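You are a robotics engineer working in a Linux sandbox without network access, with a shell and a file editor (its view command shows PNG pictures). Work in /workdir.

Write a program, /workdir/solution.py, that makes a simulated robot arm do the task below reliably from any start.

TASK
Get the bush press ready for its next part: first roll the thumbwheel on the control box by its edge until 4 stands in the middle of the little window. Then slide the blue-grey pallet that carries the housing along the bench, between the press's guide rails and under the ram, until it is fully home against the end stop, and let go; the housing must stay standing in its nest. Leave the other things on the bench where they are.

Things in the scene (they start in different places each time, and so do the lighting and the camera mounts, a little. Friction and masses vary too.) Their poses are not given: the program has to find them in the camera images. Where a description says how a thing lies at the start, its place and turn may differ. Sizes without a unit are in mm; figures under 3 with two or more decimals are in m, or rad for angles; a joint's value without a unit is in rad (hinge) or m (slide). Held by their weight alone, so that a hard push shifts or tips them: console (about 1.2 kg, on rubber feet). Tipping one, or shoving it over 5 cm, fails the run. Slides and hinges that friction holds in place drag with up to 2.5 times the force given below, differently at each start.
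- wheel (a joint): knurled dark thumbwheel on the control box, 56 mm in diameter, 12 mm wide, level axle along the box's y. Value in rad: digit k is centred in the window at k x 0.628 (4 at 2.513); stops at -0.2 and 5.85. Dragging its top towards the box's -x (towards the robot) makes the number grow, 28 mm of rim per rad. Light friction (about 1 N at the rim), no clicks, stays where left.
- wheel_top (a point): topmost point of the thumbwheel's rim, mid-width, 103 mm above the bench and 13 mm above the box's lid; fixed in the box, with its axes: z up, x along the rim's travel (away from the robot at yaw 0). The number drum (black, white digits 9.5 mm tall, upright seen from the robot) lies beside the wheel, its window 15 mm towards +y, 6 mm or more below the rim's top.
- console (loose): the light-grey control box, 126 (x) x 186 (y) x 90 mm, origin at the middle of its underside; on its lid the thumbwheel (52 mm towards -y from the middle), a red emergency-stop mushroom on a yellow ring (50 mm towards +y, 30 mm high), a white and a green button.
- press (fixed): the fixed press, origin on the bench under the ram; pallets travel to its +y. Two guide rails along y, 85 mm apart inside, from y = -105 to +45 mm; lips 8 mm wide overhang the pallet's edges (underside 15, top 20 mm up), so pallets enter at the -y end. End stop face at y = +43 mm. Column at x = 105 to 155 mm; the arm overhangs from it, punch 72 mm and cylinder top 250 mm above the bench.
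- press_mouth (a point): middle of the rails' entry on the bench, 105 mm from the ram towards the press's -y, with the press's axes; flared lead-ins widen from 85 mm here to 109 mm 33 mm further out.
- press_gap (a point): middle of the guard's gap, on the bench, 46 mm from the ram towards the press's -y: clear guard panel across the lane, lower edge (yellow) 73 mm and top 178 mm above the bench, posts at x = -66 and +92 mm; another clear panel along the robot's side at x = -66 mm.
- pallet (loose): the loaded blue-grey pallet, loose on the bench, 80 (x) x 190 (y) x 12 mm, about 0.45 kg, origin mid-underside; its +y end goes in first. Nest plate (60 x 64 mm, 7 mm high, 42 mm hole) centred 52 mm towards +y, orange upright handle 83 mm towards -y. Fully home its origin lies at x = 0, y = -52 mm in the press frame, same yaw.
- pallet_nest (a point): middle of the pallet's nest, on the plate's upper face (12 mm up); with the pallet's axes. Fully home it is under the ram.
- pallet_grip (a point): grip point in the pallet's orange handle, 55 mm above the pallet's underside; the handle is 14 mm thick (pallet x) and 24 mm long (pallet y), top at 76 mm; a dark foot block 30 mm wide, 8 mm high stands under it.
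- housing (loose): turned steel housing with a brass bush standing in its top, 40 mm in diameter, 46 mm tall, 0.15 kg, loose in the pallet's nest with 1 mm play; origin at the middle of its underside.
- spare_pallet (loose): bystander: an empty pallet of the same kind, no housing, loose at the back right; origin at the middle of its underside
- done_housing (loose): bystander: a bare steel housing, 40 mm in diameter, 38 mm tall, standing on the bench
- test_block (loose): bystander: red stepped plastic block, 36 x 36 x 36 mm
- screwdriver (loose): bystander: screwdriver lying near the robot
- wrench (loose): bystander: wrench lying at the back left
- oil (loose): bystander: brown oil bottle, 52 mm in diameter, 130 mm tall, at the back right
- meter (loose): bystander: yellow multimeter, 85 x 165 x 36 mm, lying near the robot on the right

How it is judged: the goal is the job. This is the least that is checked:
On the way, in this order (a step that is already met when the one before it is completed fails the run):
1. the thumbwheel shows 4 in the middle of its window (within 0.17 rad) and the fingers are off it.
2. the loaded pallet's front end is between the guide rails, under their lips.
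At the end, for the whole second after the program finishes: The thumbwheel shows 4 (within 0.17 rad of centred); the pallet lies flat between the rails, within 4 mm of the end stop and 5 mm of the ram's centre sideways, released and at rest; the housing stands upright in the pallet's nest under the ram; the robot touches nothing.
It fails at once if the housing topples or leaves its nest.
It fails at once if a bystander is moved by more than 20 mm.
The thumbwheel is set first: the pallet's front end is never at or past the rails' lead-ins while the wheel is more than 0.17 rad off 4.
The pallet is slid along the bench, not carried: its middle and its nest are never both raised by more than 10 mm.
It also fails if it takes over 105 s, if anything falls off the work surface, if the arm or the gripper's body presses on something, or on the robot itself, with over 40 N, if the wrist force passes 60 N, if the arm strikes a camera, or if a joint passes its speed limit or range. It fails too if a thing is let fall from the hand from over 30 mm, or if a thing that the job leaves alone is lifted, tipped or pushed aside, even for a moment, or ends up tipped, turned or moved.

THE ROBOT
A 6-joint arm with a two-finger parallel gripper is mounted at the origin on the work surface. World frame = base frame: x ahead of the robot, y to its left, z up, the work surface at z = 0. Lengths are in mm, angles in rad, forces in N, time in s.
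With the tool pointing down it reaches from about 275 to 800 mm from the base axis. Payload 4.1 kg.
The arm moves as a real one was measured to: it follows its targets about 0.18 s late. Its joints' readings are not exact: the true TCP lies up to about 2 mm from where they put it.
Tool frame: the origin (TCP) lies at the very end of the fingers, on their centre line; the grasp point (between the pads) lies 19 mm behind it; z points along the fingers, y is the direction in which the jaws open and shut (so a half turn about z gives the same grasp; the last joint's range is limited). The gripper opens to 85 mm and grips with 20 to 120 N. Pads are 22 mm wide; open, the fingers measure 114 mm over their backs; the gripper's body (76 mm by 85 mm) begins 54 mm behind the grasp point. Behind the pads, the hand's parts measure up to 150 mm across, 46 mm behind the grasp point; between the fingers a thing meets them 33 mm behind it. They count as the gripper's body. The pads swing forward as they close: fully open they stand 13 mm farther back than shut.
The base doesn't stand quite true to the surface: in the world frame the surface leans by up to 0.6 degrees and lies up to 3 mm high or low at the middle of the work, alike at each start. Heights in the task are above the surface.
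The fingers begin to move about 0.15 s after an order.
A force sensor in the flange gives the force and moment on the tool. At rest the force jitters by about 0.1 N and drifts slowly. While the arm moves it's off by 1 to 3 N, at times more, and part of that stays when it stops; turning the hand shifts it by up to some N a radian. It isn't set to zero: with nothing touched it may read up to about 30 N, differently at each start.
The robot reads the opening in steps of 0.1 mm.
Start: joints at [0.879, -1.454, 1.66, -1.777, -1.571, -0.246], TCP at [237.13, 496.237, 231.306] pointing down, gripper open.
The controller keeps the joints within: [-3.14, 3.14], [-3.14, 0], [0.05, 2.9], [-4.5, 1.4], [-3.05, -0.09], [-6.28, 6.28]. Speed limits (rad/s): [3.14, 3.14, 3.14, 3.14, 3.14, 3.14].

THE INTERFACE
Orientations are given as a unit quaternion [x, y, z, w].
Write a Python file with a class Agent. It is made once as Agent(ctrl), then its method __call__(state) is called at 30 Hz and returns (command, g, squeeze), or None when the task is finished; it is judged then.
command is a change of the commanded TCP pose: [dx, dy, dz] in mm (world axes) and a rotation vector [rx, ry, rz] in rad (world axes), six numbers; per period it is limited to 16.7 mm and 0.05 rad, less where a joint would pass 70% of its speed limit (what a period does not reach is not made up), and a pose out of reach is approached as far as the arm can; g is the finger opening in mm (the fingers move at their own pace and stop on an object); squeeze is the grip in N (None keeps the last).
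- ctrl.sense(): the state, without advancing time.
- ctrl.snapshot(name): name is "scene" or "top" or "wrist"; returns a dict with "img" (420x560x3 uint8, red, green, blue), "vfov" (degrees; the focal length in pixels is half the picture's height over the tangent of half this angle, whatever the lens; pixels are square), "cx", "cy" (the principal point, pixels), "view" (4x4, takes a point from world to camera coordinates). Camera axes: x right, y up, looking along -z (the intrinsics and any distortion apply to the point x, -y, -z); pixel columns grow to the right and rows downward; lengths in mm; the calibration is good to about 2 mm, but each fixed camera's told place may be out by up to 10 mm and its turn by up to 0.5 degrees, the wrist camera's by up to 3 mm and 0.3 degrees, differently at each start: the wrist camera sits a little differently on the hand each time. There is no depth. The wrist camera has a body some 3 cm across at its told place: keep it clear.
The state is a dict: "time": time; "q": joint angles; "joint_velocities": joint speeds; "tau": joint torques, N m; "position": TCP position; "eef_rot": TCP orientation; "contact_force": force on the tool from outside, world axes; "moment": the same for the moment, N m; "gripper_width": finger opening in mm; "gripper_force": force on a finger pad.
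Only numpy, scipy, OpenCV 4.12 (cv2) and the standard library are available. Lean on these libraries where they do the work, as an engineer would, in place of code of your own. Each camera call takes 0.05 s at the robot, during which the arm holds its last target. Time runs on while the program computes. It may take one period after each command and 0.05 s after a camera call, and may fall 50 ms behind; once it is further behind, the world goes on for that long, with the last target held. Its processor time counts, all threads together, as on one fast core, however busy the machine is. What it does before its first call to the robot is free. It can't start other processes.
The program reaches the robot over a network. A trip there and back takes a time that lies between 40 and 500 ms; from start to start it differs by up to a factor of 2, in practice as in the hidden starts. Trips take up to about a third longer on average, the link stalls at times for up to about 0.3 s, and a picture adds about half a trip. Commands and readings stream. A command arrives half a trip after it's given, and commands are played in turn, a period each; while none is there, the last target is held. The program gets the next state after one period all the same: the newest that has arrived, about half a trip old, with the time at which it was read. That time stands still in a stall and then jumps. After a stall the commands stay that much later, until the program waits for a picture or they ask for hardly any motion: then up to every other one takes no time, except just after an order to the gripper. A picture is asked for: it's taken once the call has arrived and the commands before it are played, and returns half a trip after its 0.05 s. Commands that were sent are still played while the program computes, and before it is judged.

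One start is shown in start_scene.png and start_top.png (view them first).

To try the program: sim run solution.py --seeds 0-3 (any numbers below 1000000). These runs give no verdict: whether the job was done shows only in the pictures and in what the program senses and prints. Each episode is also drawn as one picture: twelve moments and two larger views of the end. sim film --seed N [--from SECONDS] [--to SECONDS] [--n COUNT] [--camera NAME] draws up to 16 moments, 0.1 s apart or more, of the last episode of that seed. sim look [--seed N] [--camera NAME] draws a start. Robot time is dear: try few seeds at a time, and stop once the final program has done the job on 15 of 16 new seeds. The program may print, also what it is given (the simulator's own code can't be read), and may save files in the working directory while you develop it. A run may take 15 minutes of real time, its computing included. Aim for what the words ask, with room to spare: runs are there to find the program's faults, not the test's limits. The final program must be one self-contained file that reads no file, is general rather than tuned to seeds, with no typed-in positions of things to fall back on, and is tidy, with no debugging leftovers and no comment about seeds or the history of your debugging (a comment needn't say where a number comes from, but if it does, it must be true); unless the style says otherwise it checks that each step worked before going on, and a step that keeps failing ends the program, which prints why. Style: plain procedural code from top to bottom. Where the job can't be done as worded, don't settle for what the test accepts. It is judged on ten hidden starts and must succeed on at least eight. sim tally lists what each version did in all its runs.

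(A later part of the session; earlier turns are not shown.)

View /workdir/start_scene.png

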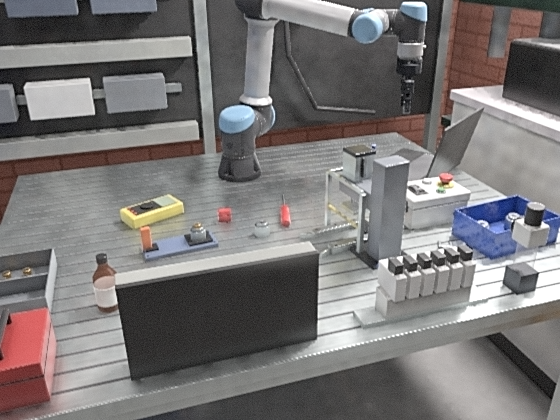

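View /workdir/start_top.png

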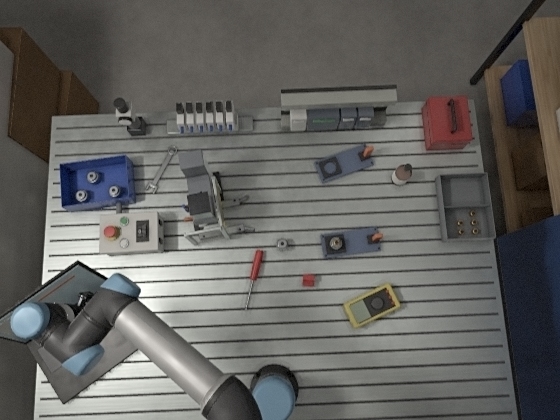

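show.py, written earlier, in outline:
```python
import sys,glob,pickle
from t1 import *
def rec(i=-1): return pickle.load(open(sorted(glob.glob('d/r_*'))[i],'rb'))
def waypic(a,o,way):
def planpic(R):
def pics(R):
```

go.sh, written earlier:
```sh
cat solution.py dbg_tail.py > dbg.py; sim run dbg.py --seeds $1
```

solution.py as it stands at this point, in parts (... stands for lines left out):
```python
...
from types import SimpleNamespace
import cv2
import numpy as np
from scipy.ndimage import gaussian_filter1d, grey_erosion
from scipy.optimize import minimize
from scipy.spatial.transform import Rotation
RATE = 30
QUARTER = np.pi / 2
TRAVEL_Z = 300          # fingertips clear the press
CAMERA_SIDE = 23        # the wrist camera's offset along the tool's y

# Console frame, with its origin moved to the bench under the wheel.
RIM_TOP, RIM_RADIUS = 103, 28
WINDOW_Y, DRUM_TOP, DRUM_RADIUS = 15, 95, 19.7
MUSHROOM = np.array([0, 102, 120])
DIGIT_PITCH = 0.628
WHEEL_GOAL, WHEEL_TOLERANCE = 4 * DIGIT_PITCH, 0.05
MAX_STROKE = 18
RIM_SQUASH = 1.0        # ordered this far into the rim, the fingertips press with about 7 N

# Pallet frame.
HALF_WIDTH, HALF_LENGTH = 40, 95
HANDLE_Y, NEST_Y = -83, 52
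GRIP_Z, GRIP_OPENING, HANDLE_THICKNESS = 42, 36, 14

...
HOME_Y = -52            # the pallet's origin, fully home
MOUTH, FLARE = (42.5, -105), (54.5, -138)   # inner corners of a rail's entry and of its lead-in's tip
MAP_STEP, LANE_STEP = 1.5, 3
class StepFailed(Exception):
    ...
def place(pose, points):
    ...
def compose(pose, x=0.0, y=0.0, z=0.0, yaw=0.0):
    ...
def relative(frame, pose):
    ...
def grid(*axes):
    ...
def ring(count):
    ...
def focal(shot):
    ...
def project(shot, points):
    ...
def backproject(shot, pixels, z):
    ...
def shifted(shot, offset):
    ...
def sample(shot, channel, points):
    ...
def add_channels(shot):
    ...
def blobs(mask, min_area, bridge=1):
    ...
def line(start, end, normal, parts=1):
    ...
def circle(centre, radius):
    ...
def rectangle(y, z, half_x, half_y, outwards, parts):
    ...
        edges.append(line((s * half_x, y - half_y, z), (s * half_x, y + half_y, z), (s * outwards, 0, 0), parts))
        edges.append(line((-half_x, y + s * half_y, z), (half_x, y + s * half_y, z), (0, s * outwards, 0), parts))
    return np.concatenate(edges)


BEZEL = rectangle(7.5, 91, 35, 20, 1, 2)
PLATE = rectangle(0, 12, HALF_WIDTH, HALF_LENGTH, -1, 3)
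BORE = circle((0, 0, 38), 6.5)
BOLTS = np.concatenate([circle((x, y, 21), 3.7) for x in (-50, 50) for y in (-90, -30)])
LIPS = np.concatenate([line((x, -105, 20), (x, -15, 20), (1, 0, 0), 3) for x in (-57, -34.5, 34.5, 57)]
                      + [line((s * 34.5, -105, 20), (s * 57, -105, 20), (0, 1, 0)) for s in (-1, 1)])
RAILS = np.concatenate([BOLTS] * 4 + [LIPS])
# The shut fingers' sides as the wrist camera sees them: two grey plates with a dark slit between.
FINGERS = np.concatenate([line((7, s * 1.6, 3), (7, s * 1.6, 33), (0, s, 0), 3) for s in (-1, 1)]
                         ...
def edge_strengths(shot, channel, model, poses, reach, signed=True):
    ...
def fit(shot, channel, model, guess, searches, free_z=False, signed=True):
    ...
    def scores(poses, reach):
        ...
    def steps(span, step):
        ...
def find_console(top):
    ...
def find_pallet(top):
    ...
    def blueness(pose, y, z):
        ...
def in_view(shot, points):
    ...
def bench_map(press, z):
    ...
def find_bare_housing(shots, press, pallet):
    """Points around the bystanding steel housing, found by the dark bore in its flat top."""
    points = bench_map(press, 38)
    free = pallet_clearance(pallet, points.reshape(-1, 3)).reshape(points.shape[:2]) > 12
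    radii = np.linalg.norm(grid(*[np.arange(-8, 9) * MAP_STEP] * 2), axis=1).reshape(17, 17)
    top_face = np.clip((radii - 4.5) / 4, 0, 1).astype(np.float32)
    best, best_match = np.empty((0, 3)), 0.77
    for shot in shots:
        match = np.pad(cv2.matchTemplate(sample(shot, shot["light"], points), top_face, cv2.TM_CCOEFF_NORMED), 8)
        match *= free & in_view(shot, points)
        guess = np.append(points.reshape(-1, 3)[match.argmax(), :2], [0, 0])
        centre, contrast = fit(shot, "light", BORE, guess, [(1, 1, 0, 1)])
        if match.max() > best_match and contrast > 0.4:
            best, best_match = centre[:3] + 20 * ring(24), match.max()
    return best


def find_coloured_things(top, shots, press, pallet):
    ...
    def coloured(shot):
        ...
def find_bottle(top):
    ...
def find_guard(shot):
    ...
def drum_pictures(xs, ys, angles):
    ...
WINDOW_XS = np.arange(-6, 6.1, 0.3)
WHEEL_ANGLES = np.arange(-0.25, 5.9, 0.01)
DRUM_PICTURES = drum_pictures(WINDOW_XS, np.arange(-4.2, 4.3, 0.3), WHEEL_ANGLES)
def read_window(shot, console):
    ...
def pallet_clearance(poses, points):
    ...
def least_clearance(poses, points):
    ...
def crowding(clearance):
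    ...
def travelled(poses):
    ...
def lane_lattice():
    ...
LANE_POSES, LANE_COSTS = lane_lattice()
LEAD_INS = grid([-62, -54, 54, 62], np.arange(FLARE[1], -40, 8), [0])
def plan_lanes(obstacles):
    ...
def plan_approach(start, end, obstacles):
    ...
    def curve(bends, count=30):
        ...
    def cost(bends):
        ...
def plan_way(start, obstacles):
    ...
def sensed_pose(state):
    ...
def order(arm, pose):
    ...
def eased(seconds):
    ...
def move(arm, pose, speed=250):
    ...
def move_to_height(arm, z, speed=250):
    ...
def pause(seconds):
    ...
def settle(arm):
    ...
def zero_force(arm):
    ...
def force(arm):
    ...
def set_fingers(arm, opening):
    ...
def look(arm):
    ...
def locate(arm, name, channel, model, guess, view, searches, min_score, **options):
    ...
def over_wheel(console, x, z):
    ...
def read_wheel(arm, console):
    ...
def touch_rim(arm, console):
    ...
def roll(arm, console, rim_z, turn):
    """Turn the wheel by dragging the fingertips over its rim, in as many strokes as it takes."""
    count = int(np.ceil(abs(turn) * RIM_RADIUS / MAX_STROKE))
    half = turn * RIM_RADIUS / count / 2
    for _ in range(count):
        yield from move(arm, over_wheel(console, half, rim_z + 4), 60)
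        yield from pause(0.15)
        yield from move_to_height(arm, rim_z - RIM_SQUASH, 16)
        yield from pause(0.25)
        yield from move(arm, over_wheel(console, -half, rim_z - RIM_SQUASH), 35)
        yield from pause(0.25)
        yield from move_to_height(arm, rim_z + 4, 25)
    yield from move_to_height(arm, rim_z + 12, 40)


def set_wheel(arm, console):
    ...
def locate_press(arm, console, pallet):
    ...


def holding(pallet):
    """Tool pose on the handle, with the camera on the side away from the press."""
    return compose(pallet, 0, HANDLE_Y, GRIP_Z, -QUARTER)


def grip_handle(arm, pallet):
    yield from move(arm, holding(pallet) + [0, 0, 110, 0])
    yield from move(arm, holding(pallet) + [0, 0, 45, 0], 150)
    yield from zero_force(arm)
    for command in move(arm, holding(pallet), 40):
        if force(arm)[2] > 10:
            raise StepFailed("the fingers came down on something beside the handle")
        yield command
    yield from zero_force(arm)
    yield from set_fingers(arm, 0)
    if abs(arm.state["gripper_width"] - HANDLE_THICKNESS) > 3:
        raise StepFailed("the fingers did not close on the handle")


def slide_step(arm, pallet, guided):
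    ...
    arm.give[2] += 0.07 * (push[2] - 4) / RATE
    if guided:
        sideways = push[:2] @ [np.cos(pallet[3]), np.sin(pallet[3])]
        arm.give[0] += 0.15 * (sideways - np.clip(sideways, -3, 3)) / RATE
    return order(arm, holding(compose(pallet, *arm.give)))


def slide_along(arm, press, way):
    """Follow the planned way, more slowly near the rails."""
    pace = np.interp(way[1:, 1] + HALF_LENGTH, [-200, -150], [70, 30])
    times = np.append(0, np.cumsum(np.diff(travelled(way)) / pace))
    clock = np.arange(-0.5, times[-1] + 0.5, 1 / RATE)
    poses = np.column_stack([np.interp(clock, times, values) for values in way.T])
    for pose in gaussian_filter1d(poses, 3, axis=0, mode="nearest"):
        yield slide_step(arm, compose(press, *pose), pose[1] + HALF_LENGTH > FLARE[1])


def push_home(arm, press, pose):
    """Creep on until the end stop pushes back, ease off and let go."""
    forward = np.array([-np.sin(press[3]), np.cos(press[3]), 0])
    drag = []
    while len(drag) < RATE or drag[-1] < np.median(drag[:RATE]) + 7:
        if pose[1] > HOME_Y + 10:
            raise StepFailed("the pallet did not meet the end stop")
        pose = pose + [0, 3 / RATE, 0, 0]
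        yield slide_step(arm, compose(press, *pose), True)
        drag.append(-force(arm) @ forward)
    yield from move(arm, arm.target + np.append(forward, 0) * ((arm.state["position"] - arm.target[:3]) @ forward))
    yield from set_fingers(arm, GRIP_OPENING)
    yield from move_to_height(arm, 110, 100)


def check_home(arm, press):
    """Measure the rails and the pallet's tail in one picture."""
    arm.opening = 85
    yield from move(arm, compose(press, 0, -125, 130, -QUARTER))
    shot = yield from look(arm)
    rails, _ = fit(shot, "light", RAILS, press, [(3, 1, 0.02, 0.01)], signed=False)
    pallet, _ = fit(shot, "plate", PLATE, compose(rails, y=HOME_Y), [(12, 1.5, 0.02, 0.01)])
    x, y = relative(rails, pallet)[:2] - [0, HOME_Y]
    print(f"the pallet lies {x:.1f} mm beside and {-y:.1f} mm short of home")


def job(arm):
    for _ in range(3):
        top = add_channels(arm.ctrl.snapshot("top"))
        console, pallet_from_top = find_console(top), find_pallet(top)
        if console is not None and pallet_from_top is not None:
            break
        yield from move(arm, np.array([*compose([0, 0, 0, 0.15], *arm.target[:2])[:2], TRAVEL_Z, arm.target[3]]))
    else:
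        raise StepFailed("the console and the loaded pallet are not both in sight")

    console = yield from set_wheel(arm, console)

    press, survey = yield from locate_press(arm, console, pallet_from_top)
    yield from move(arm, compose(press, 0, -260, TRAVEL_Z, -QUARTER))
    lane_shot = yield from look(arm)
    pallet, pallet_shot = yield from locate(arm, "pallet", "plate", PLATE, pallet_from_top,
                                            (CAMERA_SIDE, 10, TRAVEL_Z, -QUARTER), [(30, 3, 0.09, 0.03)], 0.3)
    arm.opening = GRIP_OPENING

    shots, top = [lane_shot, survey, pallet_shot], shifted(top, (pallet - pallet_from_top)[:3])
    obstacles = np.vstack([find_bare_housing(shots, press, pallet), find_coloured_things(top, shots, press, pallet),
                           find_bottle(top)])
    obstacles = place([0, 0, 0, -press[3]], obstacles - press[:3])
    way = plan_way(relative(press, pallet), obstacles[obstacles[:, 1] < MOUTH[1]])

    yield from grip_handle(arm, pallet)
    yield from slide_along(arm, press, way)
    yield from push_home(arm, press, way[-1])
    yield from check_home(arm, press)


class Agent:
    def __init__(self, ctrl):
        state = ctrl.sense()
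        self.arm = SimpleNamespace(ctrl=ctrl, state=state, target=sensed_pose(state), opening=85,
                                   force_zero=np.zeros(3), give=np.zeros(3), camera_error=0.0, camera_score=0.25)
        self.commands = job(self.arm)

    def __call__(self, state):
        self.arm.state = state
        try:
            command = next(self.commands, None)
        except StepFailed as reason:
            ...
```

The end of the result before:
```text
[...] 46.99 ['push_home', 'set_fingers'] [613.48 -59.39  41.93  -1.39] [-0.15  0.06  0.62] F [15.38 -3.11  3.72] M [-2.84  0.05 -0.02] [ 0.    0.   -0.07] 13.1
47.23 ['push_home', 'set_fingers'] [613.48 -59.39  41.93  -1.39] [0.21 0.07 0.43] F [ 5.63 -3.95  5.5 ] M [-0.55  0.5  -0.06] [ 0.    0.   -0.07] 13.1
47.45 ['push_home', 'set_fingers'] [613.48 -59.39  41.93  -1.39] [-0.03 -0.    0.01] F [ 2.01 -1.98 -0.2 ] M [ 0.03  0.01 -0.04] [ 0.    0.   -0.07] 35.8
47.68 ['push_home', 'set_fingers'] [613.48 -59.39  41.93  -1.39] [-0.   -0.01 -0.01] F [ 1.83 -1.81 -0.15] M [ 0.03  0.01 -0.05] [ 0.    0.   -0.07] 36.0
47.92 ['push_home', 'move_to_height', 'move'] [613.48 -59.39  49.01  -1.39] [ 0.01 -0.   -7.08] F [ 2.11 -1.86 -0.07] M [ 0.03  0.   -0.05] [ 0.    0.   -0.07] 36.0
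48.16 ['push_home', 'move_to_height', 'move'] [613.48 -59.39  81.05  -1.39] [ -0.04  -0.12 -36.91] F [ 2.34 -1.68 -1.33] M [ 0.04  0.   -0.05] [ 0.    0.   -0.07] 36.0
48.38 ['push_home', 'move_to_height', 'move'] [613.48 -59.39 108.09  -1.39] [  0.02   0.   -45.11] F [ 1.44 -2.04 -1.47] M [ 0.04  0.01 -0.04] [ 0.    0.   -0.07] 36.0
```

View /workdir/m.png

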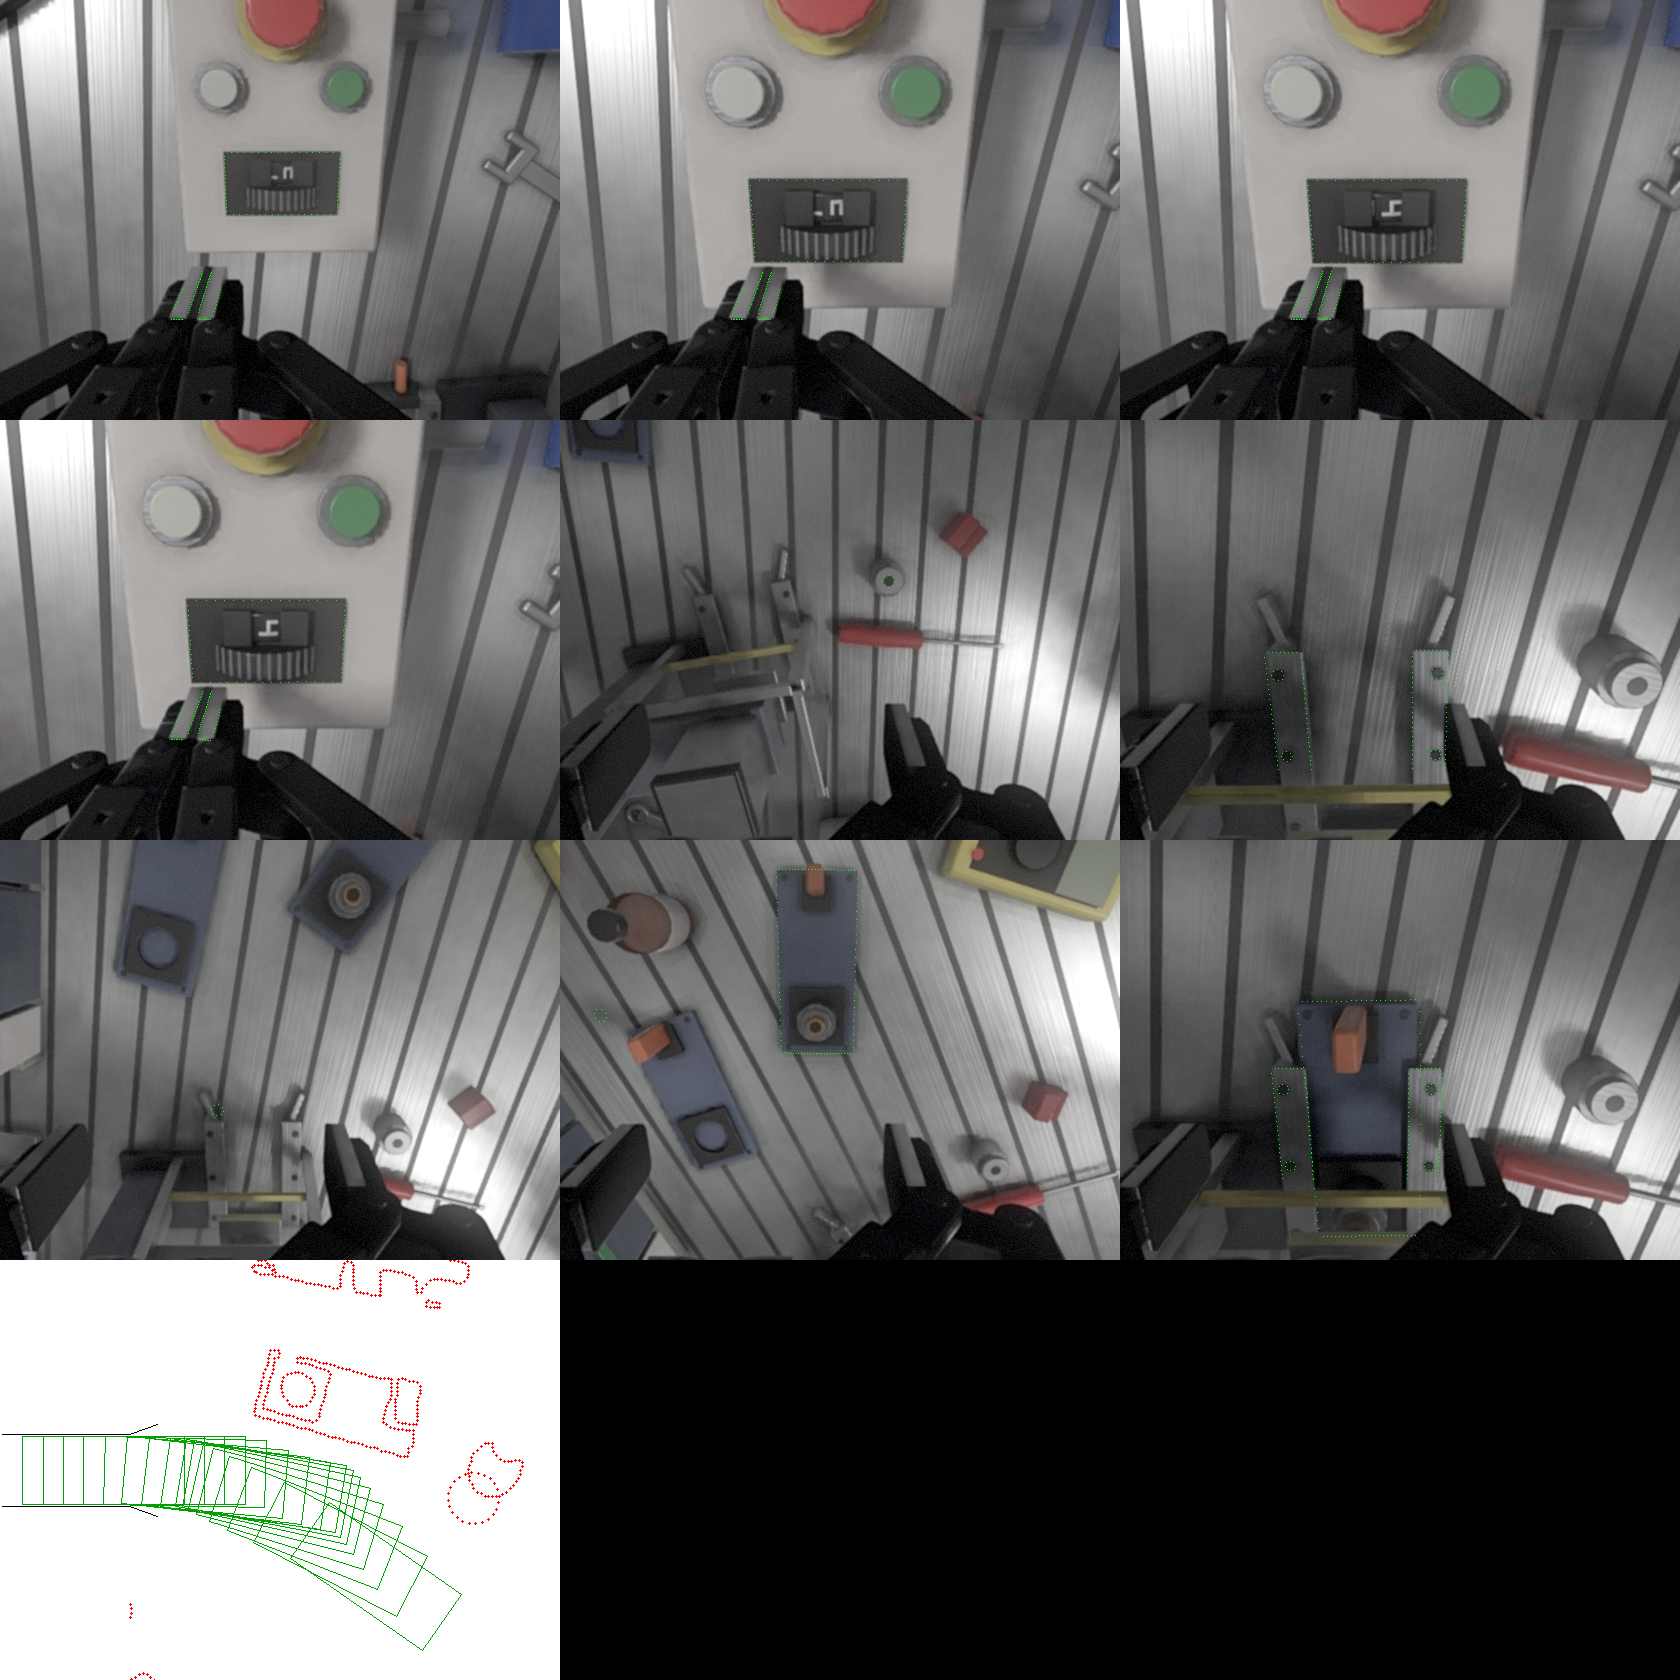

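```bash
cd /workdir; python3 - <<'E'
s=open('solution.py').read()
def cut(a,b,new):
    global s
    i=s.index(a); j=s.index(b,i); s=s[:i]+new+s[j:]
s=s.replace("(radii - 4.5) / 4","(radii - 4.2) / 3").replace("circle((0, 0, 38), 6.5)","circle((0, 0, 38), 6)")
s=s.replace("BORE = ",'''# What shows of the pallet once it is home: the foot of its tail and the first bit of its sides.
TAIL = np.concatenate([line((-HALF_WIDTH, -HALF_LENGTH, 0), (HALF_WIDTH, -HALF_LENGTH, 0), (0, 1, 0), 3)]
                      + [line((s * HALF_WIDTH, -92, 12), (s * HALF_WIDTH, -62, 12), (-s, 0, 0)) for s in (-1, 1)])
BORE = ''',1)
cut('def check_home','def job','''def measure_seat(arm, press):
    """The pallet's pose in the press frame, from one picture of both the rails and its tail."""
    arm.opening = 85
    rails, shot = yield from locate(arm, "rails", "light", RAILS, press, (0, -125, 130, -QUARTER),
                                    [(3, 1, 0.02, 0.01)], 0.35, signed=False)
    pallet, score = fit(shot, "plate", TAIL, compose(rails, y=HOME_Y), [(18, 1.5, 0, 1)])
    if score < 0.15:
        raise StepFailed("the pallet is not to be seen between the rails")
    return relative(rails, pallet)


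''')
cut('''    yield from push_home(arm, press, way[-1])''','class Agent','''    yield from push_home(arm, press, way[-1])

    for may_retry in (True, False):
        seat = yield from measure_seat(arm, press)
        print(f"the pallet lies {seat[0]:.1f} mm beside and {HOME_Y - seat[1]:.1f} mm short of home")
        if HOME_Y - seat[1] < 3 and abs(seat[0]) < 5:
            print("done")
            return
        if may_retry:
            arm.opening = GRIP_OPENING
            yield from grip_handle(arm, compose(press, *seat))
            yield from push_home(arm, press, seat)
    raise StepFailed("the pallet does not go fully home")


''')
s=s.replace("    half = turn * RIM_RADIUS / count / 2\n","    half = (turn * RIM_RADIUS / count + np.copysign(STROKE_LOSS, turn)) / 2\n")
s=s.replace("MAX_STROKE = 18\n","MAX_STROKE, STROKE_LOSS = 17, 0.7       # the loss is taken up by the fingers' give\n")
s=s.replace('''    yield from set_fingers(arm, 0)
''','''    arm.give = np.zeros(3)
    yield from set_fingers(arm, 0)
''')
s=s.replace('''    while len(drag) < RATE or drag[-1] < np.median(drag[:RATE]) + 7:''','''    while len(drag) < RATE or drag[-1] < min(np.median(drag[:RATE]), 12) + 7:''')
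open('solution.py','w').write(s)
E
cat > summ.py <<'E'
from show import *
n=int(sys.argv[1]);I=[]
for i in range(-n,0):
    R=rec(i);P=pics(R);W=[s for s in R['shots'] if s['name']=='wrist']
    kw=[m for m in R['misc'] if m[0]=='win'][-1][1]
    I+=[P[kw-1],P[kw+2] if len(P)>kw+2 else P[0],P[-2],P[-1]]
    out=[]
    for ph in ['touch_rim','roll','grip_handle','slide_along','push_home']:
        F=np.array([S.compose([0,0,0,-t[3]],*(st['contact_force']-z))[:3] for st,t,z,g,nn in R['log'] if ph in nn and z.any()]).reshape(-1,3)
        if len(F): out.append(f'{ph} {F.min(0).round(0)}{F.max(0).round(0)}')
    print(round(R['log'][-1][0]['time'],1),*out)
mont([cv2.resize(x,None,fx=.8,fy=.8,interpolation=cv2.INTER_AREA) for x in I],'m.png',4)
E
sh go.sh 12,18,19,27 | grep -v -e BEZEL -e BORE; python3 summ.py 4
```

View /workdir/m.png

```text
seed 12: ran (46.36 s, 0.99 s of it while the program computed)
  peaks (forces smoothed over 0.04 s; joint_speed as a share of its limit): {'wrist_N': 18.19, 'joint_speed': 0.35}
  printed:
        win [1.56 0.86 0.79]
    wheel reads 2.48
        win [2.49 0.88 0.61]
    wheel reads 3.96
      t=19.7 RAILS [487.62 102.3    0.42  -0.13] 0.69
      t=22.6 PLATE [ 621.81 -202.54    0.     -0.38] 0.61
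      housing [array([ -58.18, -189.67])]
    the pallet's way passes the bystanders at 4 mm or more
      t=44.9 RAILS [487.78 102.52   0.    -0.13] 0.73
      t=44.9 TAIL [480.24  50.97   0.    -0.13] 0.61
    the pallet lies -0.8 mm beside and 0.1 mm short of home
    done
      cam 1.0 0.84 give [0.   0.   0.89]
seed 18: ran (23.41 s, 0.46 s of it while the program computed)
  peaks (forces smoothed over 0.04 s; joint_speed as a share of its limit): {'wrist_N': 6.71, 'joint_speed': 0.48}
  printed:
        win [0.84 0.94 0.74]
    wheel reads 1.34
        win [2.49 0.92 0.64]
    wheel reads 3.96
    Stopped: the press's guard is not in sight.
      cam -0.01 0.83 give [0. 0. 0.]
seed 19: ran (54.47 s, 1.14 s of it while the program computed)
  peaks (forces smoothed over 0.04 s; joint_speed as a share of its limit): {'wrist_N': 17.51, 'joint_speed': 0.38}
  printed:
        win [0.56 0.78 0.63]
    wheel reads 0.89
        win [2.43 0.83 0.6 ]
    wheel reads 3.87
        win [2.5  0.85 0.61]
    wheel reads 3.98
      t=26.7 RAILS [487.93 157.81  -1.1   -0.18] 0.63
      t=30.0 PLATE [ 572.55 -252.61    0.     -0.27] 0.59
      housing [array([ -71.67, -210.71])]
    the pallet's way passes the bystanders at 4 mm or more
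      t=53.0 RAILS [487.97 157.25   0.    -0.18] 0.66
      t=53.0 TAIL [478.89 106.75   0.    -0.18] 0.56
    the pallet lies 0.2 mm beside and -0.7 mm short of home
    done
      cam 0.87 0.68 give [0.   0.   1.05]
seed 27: ran (47.56 s, 0.98 s of it while the program computed)
  peaks (forces smoothed over 0.04 s; joint_speed as a share of its limit): {'wrist_N': 14.04, 'joint_speed': 0.34}
  printed:
        win [0.5  0.88 0.82]
    wheel reads 0.80
        win [2.49 0.91 0.66]
    wheel reads 3.96
      t=22.7 RAILS [508.45  85.51  -2.44  -0.07] 0.73
      t=25.7 PLATE [ 560.42 -190.42    0.      0.6 ] 0.59
      housing [array([-120.76, -322.21])]
    the pallet's way passes the bystanders at 18 mm or more
      t=46.1 RAILS [508.41  84.2    0.    -0.07] 0.76
      t=46.1 TAIL [505.41  33.51   0.    -0.07] 0.57
    the pallet lies 0.6 mm beside and -1.2 mm short of home
    done
      cam -2.28 0.82 give [0.   0.   0.66]
seed 12 drawn, picture: /workdir/pics/film_35_12.png
seed 18 drawn, picture: /workdir/pics/film_35_18.png
seed 19 drawn, picture: /workdir/pics/film_35_19.png
seed 27 drawn, picture: /workdir/pics/film_35_27.png
4 run
21.8 touch_rim [-1. -0. -1.][0. 2. 6.] roll [-1. -3. -1.][1. 2. 7.]
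44.7 touch_rim [-2. -1. -1.][0. 2. 7.] roll [-2. -4. -1.][0. 2. 7.] grip_handle [-3. -1. -2.][1. 3. 2.] slide_along [-1. -1.  1.][4. 3. 8.] push_home [-1. -3. -2.][17.  0.  6.]
45.8 touch_rim [-2. -1. -0.][1. 1. 6.] roll [-2. -3. -2.][1. 1. 8.] grip_handle [-3. -5. -3.][1. 1. 2.] slide_along [-0. -2.  1.][3. 3. 8.] push_home [-2. -2. -2.][13.  1.  5.]
52.5 touch_rim [-2. -0. -0.][0. 3. 7.] roll [-2. -3. -2.][1. 3. 8.] grip_handle [-1. -3. -3.][ 3.  2. 12.] slide_along [ 0. -1.  1.][3. 2. 8.] push_home [ 0. -1. -2.][17.  1.  6.]
```

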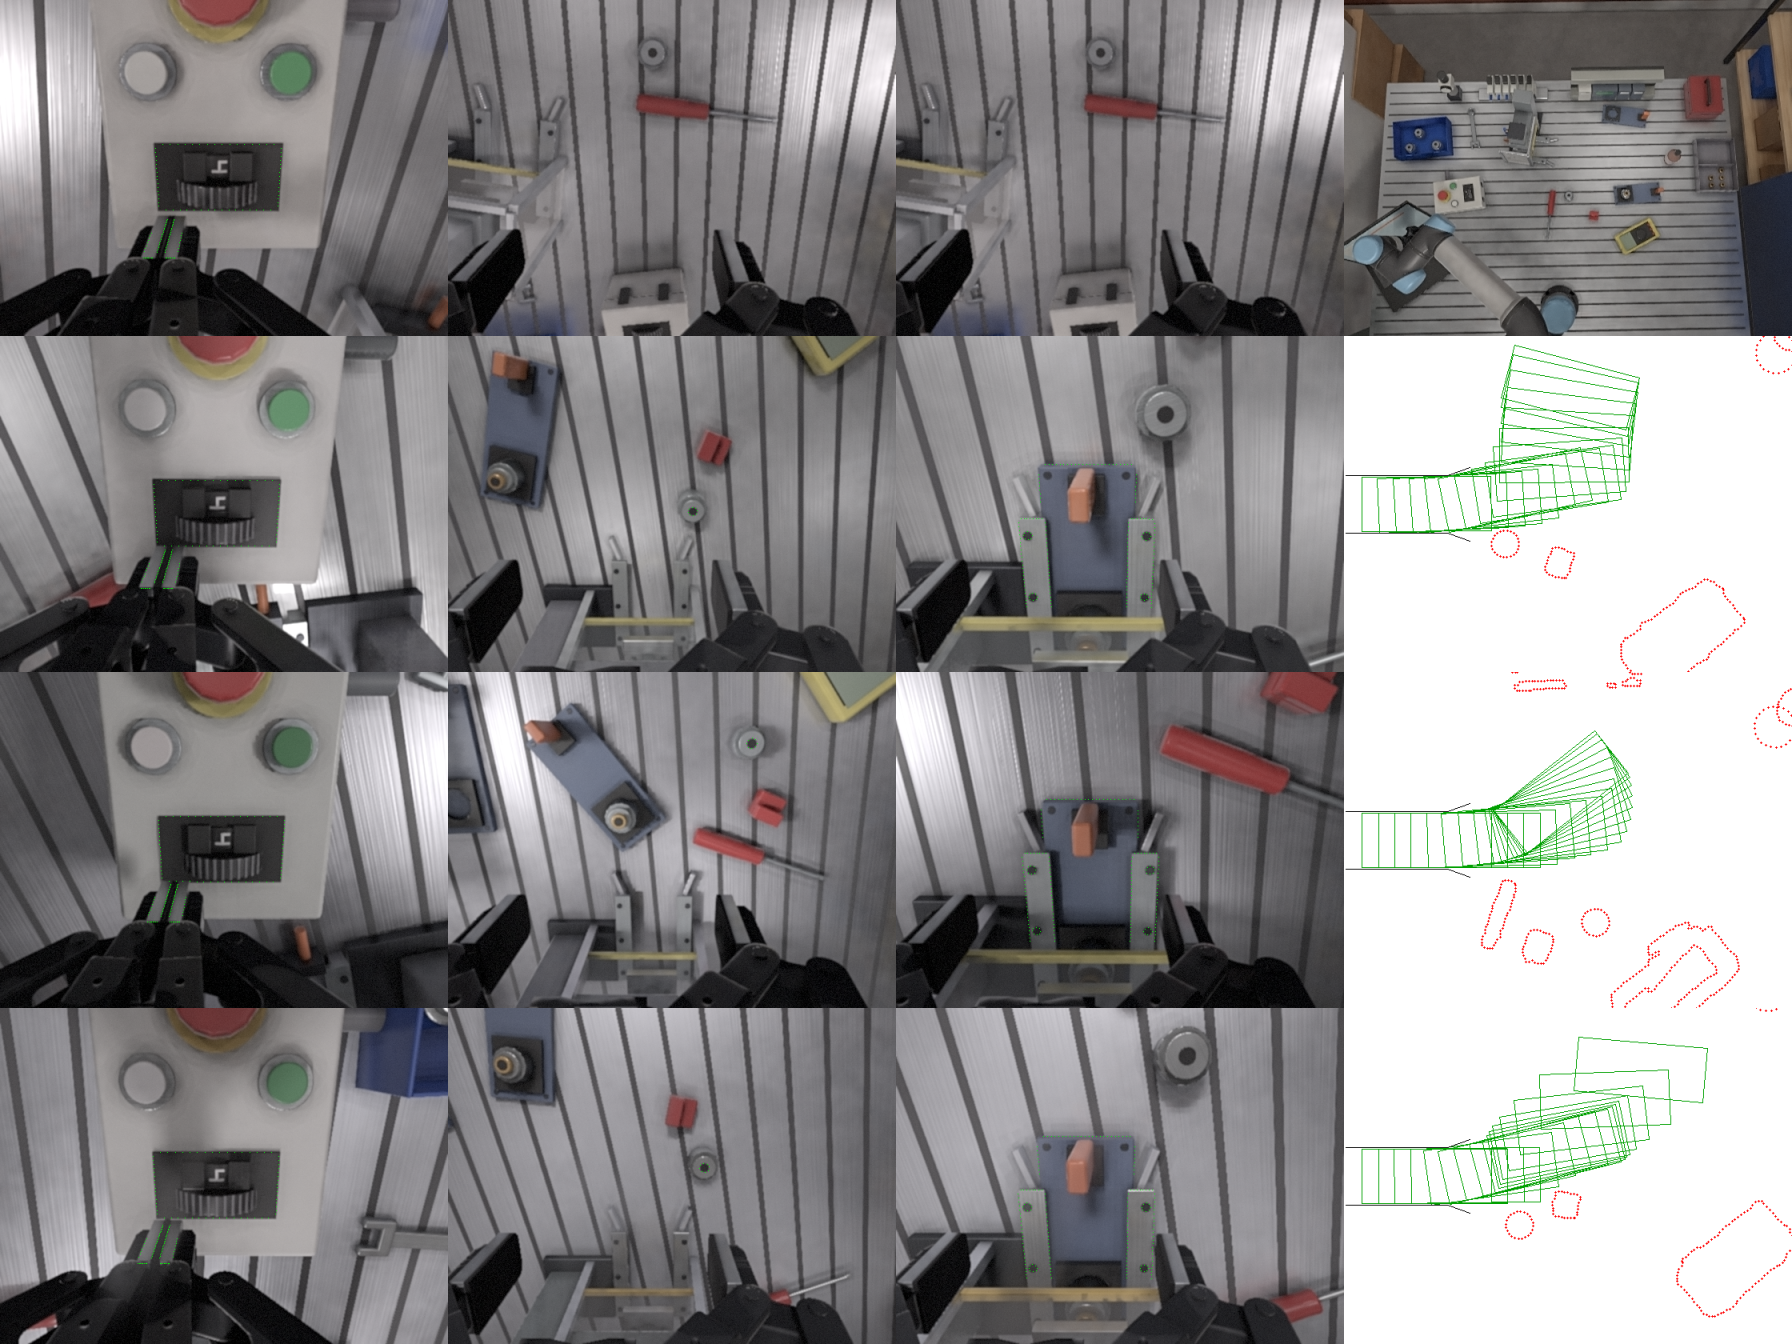

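```bash
cd /workdir; cat > t6.py <<'E'
from show import *
from scipy.optimize import minimize
W=[]
for f in sorted(glob.glob('d/r_*')):
    R=pickle.load(open(f,'rb'))
    for m in R['misc']:
        if m[0]=='win':
            s=S.add_channels(dict(R['shots'][m[1]])); s['view']=s.get('view2',s['view'])
            c,_=S.fit(s,'light',S.BEZEL,m[2],[(4,1,.01,.01)]); W.append((s,c,m[3]))
I=[]
xs=np.arange(9,-9,-.1);ys=15+np.arange(9,-9,-.1)
for s,c,r in W:
    w=S.sample(s,np.exp(s['light']),S.place(c,S.grid(xs,ys,[95])).reshape(len(xs),len(ys),3));w=cv2.normalize(w,None,0,255,cv2.NORM_MINMAX).astype('u1');w=np.dstack([w]*3)
    cv2.rectangle(w,(48,30),(132,150),(0,255,0));r=S.read_window(s,c);cv2.putText(w,'%.2f %.2f %.2f'%(r[0]/.628,r[1],r[2]),(0,12),0,.45,(255,255,0));I.append(w)
mont(I,'m.png',8)
E
python3 t6.py
```

View /workdir/m.png

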